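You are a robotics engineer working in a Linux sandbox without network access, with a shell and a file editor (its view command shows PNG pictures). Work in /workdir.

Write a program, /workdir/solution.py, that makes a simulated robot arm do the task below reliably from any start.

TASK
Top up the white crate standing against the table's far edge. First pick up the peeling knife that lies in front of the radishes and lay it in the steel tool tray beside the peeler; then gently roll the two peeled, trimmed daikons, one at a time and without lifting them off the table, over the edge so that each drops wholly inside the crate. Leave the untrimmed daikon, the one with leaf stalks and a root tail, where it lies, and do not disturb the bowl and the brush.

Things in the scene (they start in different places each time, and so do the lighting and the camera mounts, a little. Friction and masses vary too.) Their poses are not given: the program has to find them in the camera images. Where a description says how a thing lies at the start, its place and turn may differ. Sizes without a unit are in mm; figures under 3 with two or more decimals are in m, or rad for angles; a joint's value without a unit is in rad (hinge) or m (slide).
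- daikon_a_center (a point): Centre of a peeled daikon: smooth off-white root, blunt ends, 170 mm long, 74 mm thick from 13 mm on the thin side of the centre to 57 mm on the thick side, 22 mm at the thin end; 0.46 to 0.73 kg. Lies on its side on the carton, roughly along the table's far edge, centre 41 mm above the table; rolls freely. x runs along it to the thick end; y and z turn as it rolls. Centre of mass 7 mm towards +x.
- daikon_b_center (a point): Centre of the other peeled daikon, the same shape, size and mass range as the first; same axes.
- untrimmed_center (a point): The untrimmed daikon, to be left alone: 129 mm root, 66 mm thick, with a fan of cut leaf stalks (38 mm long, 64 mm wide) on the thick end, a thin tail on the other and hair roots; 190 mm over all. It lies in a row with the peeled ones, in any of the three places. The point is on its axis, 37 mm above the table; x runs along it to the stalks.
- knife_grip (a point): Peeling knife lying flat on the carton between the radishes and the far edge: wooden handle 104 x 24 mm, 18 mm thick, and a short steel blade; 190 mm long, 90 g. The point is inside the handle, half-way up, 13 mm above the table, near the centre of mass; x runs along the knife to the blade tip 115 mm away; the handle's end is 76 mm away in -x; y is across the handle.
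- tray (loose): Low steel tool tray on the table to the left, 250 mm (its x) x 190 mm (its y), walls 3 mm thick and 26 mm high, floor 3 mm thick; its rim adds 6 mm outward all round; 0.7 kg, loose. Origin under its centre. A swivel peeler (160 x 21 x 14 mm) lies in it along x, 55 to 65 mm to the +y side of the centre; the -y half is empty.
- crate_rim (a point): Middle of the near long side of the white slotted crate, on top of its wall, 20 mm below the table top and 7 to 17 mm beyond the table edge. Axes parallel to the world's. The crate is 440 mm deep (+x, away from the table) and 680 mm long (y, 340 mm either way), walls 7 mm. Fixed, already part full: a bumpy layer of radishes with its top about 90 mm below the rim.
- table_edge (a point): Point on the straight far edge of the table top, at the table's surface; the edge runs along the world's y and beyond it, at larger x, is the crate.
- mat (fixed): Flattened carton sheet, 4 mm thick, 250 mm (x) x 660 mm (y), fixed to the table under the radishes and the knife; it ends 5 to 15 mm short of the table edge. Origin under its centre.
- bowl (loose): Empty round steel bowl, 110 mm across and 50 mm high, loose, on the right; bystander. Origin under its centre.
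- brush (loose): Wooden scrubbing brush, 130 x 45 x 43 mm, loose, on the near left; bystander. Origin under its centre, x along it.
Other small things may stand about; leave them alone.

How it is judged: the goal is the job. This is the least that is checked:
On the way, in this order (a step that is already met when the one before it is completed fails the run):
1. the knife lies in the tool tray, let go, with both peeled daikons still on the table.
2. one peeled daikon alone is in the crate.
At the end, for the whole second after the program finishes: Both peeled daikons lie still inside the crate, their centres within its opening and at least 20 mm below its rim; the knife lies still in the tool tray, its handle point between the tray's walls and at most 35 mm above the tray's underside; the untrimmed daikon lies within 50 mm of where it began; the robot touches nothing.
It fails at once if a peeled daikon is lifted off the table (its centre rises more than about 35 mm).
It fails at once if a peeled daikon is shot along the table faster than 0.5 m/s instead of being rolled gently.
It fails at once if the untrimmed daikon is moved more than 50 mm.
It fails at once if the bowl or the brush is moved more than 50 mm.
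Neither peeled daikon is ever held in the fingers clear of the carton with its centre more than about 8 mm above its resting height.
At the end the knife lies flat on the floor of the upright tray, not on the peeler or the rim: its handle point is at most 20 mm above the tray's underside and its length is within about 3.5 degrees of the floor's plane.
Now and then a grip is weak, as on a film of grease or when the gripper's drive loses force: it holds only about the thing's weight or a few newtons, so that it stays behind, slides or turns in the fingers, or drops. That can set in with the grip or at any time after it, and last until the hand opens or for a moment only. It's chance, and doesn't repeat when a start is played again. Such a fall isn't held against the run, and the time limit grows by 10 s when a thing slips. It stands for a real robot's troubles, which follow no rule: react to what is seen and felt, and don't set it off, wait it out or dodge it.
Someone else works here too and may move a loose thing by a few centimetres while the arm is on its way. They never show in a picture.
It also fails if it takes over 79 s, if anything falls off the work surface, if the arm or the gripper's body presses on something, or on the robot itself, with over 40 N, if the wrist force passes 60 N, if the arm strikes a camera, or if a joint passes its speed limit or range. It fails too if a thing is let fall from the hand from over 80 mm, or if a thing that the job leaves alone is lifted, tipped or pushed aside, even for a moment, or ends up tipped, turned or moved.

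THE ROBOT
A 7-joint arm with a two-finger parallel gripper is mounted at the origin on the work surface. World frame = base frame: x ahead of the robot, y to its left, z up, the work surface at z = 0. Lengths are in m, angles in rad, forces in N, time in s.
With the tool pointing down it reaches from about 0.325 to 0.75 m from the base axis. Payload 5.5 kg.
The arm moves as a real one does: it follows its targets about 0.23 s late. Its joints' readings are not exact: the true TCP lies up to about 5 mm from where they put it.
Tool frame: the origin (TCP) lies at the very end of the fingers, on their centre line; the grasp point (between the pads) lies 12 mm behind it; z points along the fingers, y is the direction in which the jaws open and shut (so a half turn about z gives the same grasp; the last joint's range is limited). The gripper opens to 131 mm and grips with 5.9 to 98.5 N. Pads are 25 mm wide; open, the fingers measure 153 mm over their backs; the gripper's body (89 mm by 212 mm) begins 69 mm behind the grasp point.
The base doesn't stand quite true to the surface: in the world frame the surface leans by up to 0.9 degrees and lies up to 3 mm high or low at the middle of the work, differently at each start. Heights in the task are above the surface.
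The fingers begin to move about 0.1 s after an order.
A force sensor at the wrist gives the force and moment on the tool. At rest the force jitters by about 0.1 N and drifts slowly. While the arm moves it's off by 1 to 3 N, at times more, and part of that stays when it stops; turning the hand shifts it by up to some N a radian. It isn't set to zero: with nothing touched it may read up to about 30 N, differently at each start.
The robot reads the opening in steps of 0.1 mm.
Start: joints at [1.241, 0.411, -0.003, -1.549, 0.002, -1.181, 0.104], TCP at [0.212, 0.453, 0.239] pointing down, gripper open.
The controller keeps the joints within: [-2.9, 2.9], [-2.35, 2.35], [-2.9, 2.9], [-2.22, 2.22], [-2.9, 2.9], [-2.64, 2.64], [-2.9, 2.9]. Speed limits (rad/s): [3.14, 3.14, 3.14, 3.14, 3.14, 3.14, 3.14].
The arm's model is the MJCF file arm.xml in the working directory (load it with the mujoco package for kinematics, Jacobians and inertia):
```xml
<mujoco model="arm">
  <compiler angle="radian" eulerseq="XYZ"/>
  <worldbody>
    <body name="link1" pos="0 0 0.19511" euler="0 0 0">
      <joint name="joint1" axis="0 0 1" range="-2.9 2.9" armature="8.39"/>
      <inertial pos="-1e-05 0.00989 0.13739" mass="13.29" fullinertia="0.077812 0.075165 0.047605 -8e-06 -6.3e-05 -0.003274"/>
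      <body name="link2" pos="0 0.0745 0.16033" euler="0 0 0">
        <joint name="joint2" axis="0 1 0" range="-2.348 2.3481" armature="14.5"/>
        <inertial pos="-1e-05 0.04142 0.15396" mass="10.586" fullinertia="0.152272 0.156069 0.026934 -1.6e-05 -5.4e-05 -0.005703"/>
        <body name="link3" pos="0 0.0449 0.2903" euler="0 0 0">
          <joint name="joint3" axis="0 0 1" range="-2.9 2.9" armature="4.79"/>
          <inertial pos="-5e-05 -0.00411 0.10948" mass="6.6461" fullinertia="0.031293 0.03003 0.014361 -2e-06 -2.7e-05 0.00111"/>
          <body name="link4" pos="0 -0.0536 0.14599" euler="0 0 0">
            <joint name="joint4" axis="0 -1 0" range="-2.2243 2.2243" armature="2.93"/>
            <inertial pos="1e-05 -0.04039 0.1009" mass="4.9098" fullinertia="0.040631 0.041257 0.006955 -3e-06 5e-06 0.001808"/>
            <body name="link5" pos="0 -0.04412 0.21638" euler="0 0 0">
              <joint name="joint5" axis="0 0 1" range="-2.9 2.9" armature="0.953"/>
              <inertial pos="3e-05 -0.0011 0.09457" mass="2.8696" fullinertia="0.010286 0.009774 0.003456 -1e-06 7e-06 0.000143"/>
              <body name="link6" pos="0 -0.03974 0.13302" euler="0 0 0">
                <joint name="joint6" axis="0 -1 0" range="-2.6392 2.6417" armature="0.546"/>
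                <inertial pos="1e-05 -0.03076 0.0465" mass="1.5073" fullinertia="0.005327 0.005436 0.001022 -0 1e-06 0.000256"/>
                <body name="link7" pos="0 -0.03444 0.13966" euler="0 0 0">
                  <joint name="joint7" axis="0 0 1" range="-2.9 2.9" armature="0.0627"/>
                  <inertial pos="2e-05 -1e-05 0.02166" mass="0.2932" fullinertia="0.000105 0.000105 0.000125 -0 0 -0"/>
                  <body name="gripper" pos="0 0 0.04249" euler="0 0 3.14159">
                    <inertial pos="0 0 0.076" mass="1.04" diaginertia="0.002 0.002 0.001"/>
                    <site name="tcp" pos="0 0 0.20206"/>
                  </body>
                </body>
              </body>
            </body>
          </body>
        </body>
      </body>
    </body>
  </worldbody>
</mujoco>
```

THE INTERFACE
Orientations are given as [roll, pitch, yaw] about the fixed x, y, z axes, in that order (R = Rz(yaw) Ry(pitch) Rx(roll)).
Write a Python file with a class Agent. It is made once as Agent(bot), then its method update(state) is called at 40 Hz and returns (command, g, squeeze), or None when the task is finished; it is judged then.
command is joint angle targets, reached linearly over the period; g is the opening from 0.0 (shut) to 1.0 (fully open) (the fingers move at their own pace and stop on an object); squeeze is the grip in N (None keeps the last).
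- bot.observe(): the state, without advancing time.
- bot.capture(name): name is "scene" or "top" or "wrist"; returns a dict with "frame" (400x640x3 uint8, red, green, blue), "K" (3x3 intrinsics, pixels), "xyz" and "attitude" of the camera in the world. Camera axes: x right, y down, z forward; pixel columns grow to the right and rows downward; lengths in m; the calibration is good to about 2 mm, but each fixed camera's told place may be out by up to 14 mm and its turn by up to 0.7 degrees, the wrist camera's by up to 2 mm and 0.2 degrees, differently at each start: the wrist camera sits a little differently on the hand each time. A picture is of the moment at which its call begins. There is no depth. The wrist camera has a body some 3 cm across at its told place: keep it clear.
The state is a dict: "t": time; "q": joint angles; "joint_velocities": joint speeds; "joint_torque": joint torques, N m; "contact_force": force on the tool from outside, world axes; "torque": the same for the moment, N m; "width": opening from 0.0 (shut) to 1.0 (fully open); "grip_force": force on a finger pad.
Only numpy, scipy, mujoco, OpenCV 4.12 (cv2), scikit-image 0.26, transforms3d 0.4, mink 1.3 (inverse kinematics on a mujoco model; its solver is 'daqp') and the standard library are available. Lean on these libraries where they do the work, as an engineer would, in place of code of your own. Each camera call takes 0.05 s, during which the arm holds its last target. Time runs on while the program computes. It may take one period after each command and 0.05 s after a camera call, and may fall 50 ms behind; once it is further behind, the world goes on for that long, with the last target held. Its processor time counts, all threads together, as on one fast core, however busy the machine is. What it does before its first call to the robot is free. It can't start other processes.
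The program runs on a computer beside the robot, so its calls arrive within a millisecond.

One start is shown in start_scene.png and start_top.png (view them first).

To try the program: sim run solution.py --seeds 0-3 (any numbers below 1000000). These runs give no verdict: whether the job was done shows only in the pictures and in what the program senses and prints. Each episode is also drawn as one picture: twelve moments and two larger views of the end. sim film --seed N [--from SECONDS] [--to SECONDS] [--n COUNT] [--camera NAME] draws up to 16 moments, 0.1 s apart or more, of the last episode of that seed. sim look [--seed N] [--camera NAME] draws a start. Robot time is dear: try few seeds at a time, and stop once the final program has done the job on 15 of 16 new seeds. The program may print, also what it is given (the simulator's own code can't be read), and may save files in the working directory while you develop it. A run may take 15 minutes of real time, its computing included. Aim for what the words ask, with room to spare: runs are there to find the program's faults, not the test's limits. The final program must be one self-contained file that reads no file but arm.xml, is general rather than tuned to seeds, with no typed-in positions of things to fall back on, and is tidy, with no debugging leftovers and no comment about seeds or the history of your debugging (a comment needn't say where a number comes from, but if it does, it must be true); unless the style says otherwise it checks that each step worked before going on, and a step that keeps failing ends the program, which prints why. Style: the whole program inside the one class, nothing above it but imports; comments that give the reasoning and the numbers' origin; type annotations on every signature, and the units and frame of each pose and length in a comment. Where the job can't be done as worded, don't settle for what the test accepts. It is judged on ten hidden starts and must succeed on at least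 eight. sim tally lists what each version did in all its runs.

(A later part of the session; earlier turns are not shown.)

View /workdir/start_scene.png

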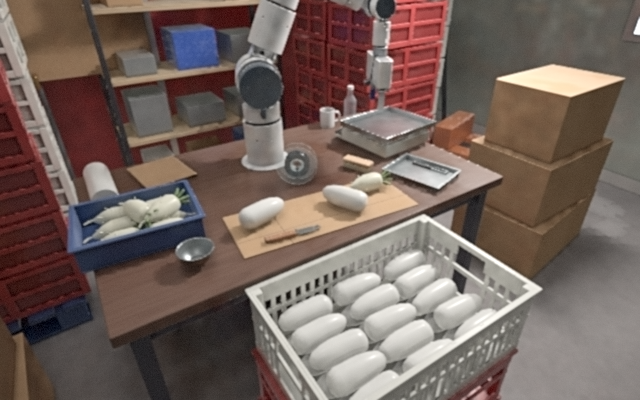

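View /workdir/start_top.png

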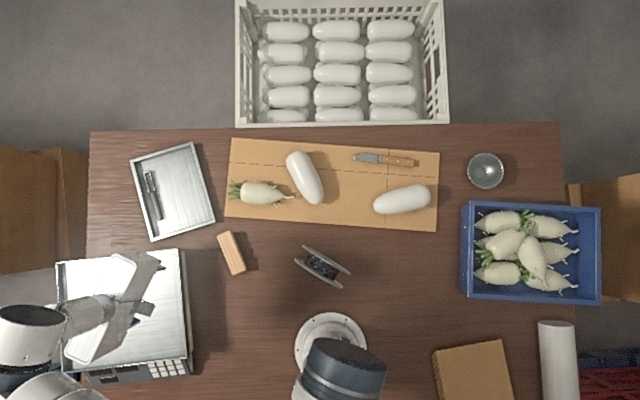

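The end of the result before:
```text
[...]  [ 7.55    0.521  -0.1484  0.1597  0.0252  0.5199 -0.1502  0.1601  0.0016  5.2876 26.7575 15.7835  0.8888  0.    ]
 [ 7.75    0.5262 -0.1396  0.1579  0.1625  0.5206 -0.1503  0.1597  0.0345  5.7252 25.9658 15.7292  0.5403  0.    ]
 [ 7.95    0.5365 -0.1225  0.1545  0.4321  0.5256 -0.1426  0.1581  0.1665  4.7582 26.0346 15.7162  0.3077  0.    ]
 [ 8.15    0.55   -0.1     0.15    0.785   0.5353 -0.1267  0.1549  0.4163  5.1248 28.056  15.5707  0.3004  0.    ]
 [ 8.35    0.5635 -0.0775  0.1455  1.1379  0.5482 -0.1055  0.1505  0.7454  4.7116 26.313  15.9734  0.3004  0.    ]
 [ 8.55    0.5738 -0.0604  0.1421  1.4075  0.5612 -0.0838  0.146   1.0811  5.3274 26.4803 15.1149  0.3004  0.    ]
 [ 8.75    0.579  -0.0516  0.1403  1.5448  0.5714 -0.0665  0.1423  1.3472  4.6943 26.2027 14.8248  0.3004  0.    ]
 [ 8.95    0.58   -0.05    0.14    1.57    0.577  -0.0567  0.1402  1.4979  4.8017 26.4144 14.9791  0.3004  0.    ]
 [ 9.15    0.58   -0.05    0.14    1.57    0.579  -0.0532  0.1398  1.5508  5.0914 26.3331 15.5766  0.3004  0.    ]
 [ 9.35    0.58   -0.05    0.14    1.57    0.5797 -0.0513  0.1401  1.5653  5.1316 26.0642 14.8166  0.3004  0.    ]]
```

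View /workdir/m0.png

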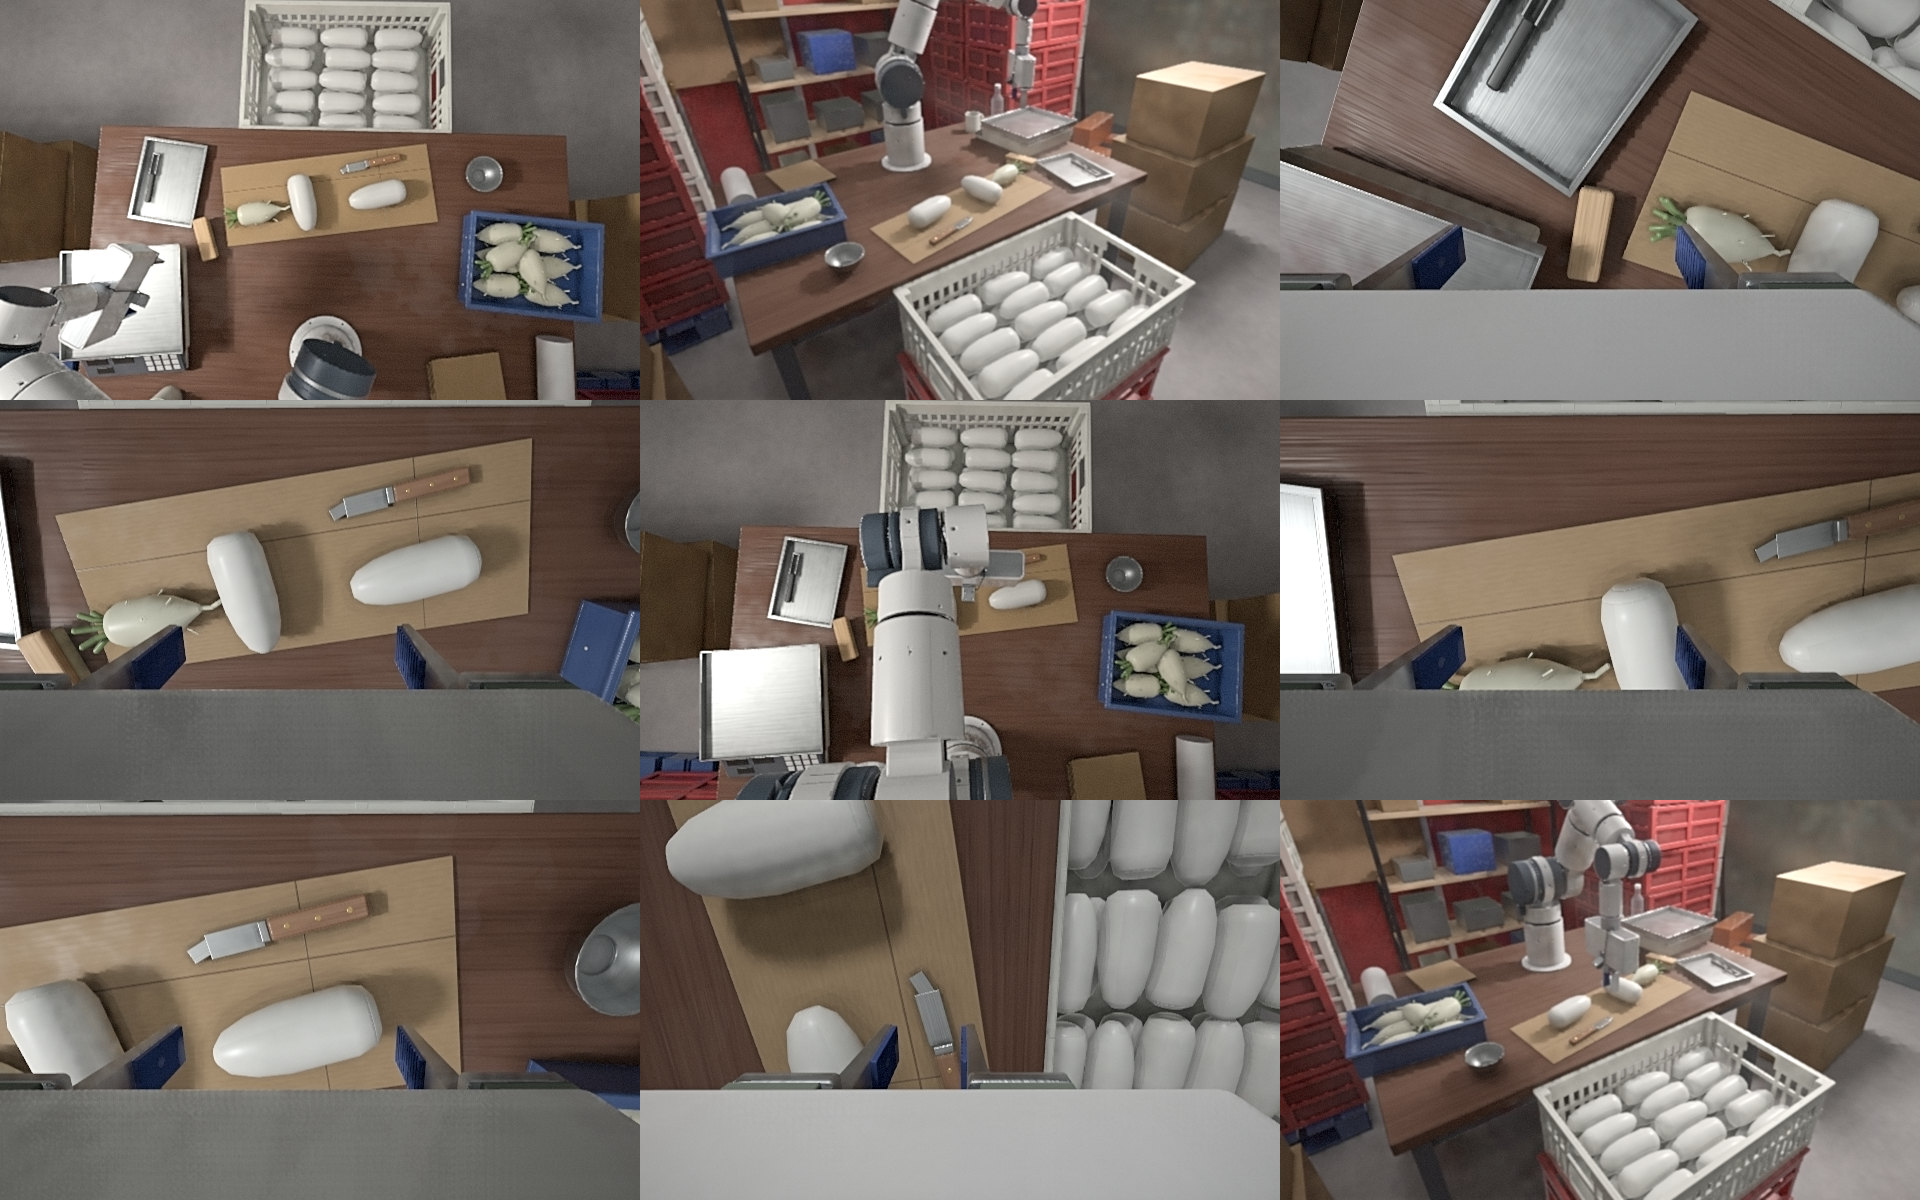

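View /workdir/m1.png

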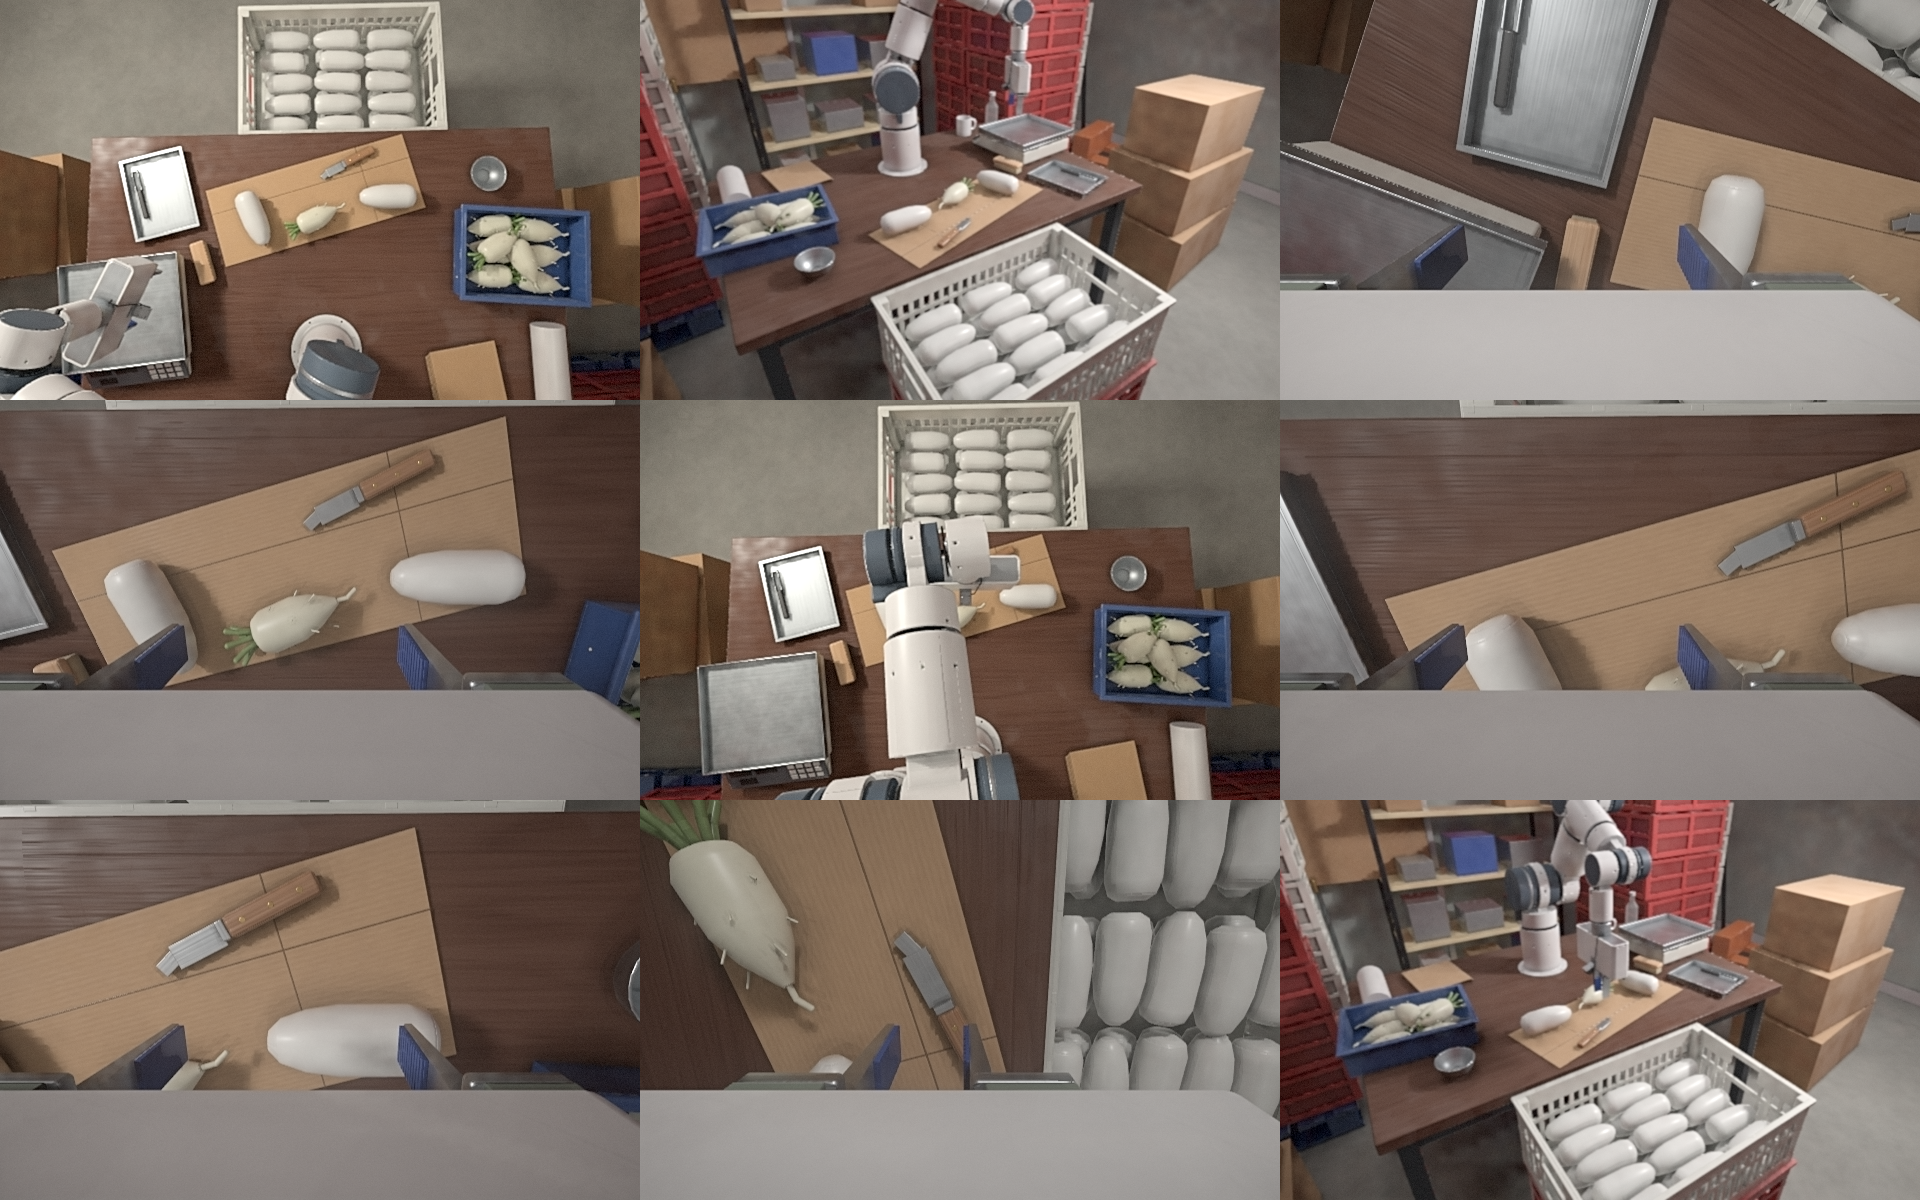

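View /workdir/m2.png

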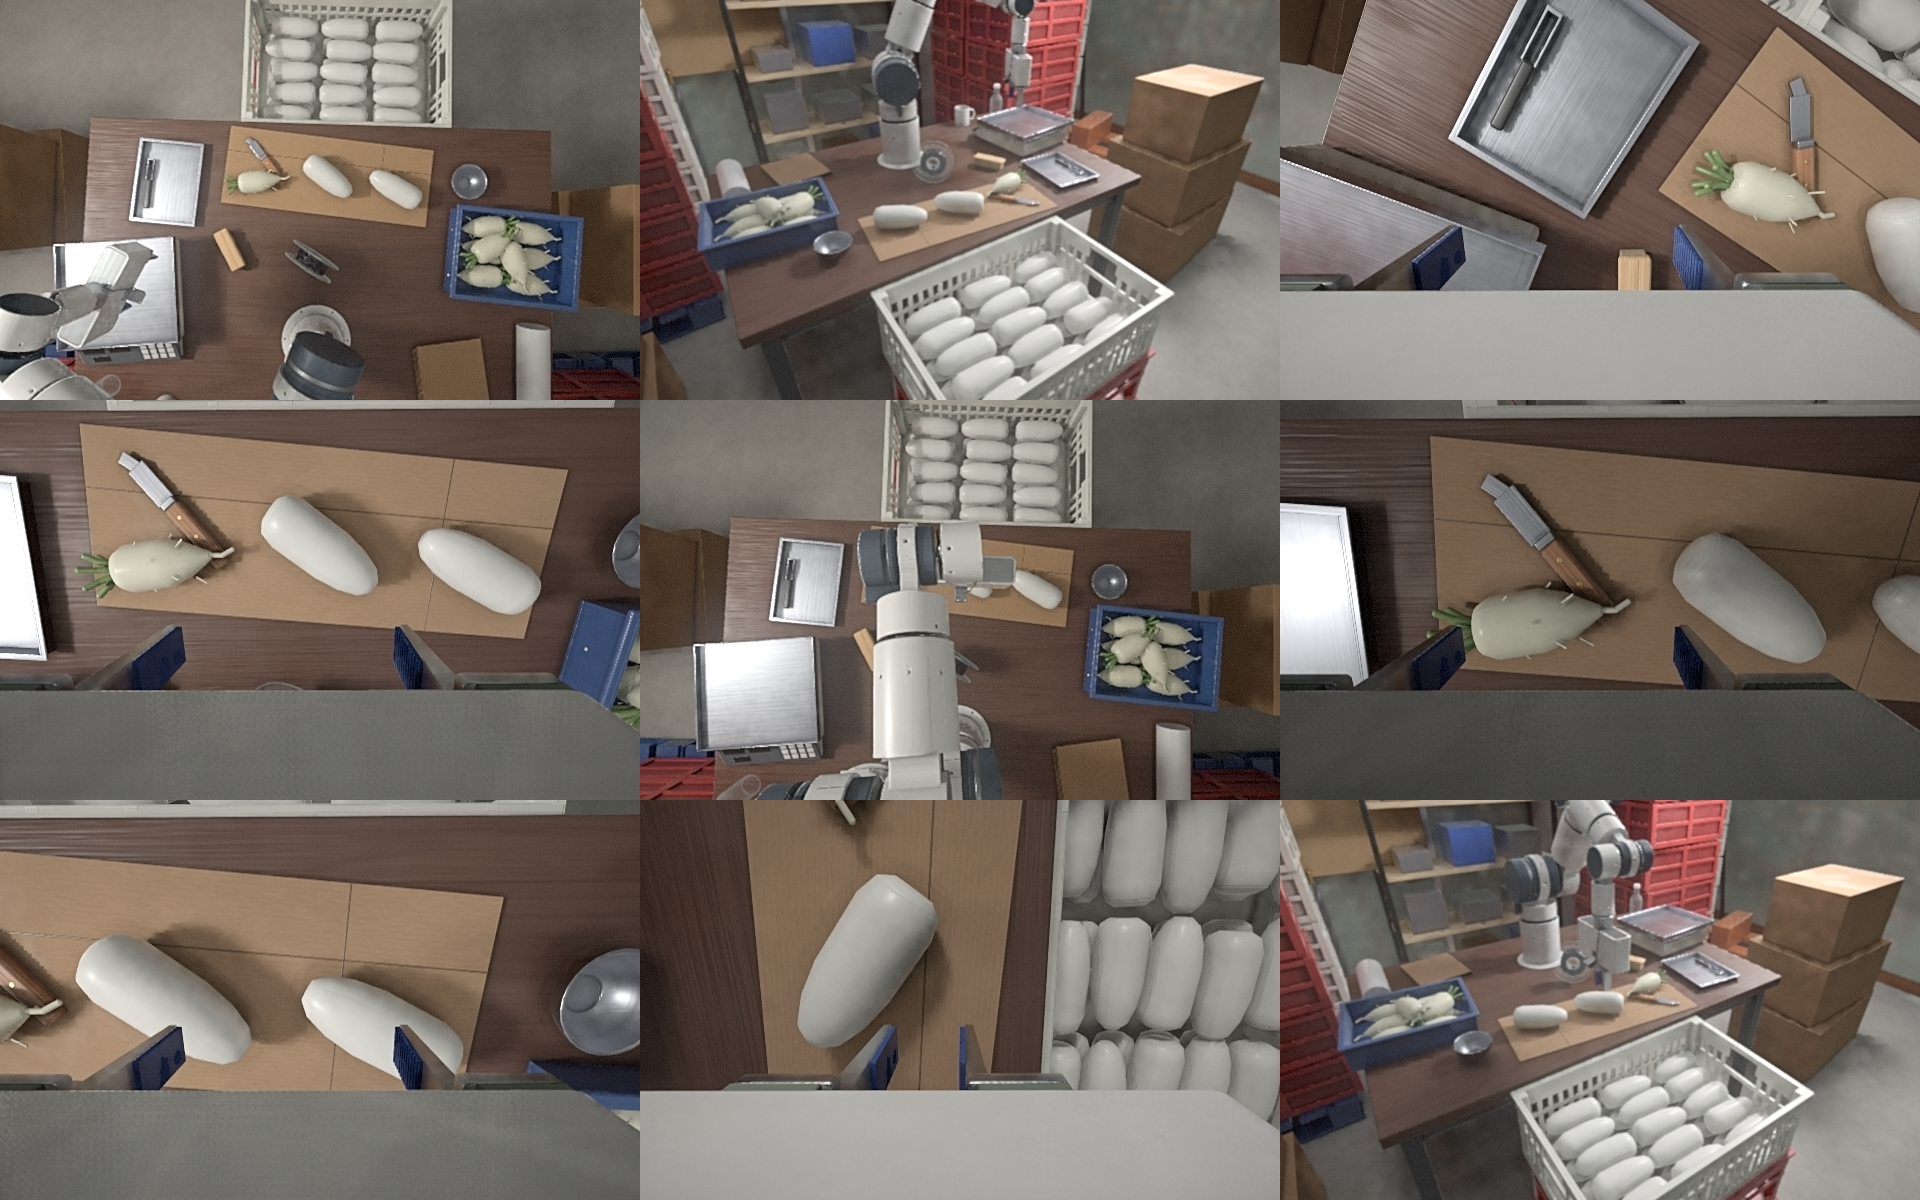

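```bash
cd /workdir; for s in $(seq 12 59); do sim look --seed $s --camera top >/dev/null; done; python -c "
import cv2,numpy as np
ims=[]
for i in range(14,62):
    im=cv2.resize(cv2.imread(f'pics/look_{i}.png')[105:295,110:520],None,fx=1.2,fy=1.2,interpolation=cv2.INTER_CUBIC)
    cv2.putText(im,str(i-2),(5,20),0,.7,(0,255,255),2);ims.append(im)
for k in range(2):
  cv2.imwrite(f'm{k}.png',np.vstack([np.hstack(ims[k*24+i*4:k*24+i*4+4]) for i in range(6)]))
import glob,pickle
from scipy.spatial.transform import Rotation as Ro
def ortho(c,z,x0=.75,y0=.65,w=1200,h=500,res=.001):
    R=Ro.from_euler('xyz',c['attitude']).as_matrix()
    A=np.array([[0,-res,x0],[-res,0,y0],[0,0,z]])-np.outer(c['xyz'],[0,0,1])
    return cv2.warpPerspective(c['frame'],c['K']@R.T@A,(w,h),flags=cv2.INTER_LINEAR|cv2.WARP_INVERSE_MAP)[...,::-1]
o=[]
for f in sorted(glob.glob('dev/d_*.pkl')):
    P,L=pickle.load(open(f,'rb'));o.append(np.hstack([ortho(P[3],.041,y0=.45,w=900),ortho(P[0],.004,w=1100)]))
cv2.imwrite('m2.png',np.vstack(o))
"
```

View /workdir/m0.png

View /workdir/m1.png

View /workdir/m2.png

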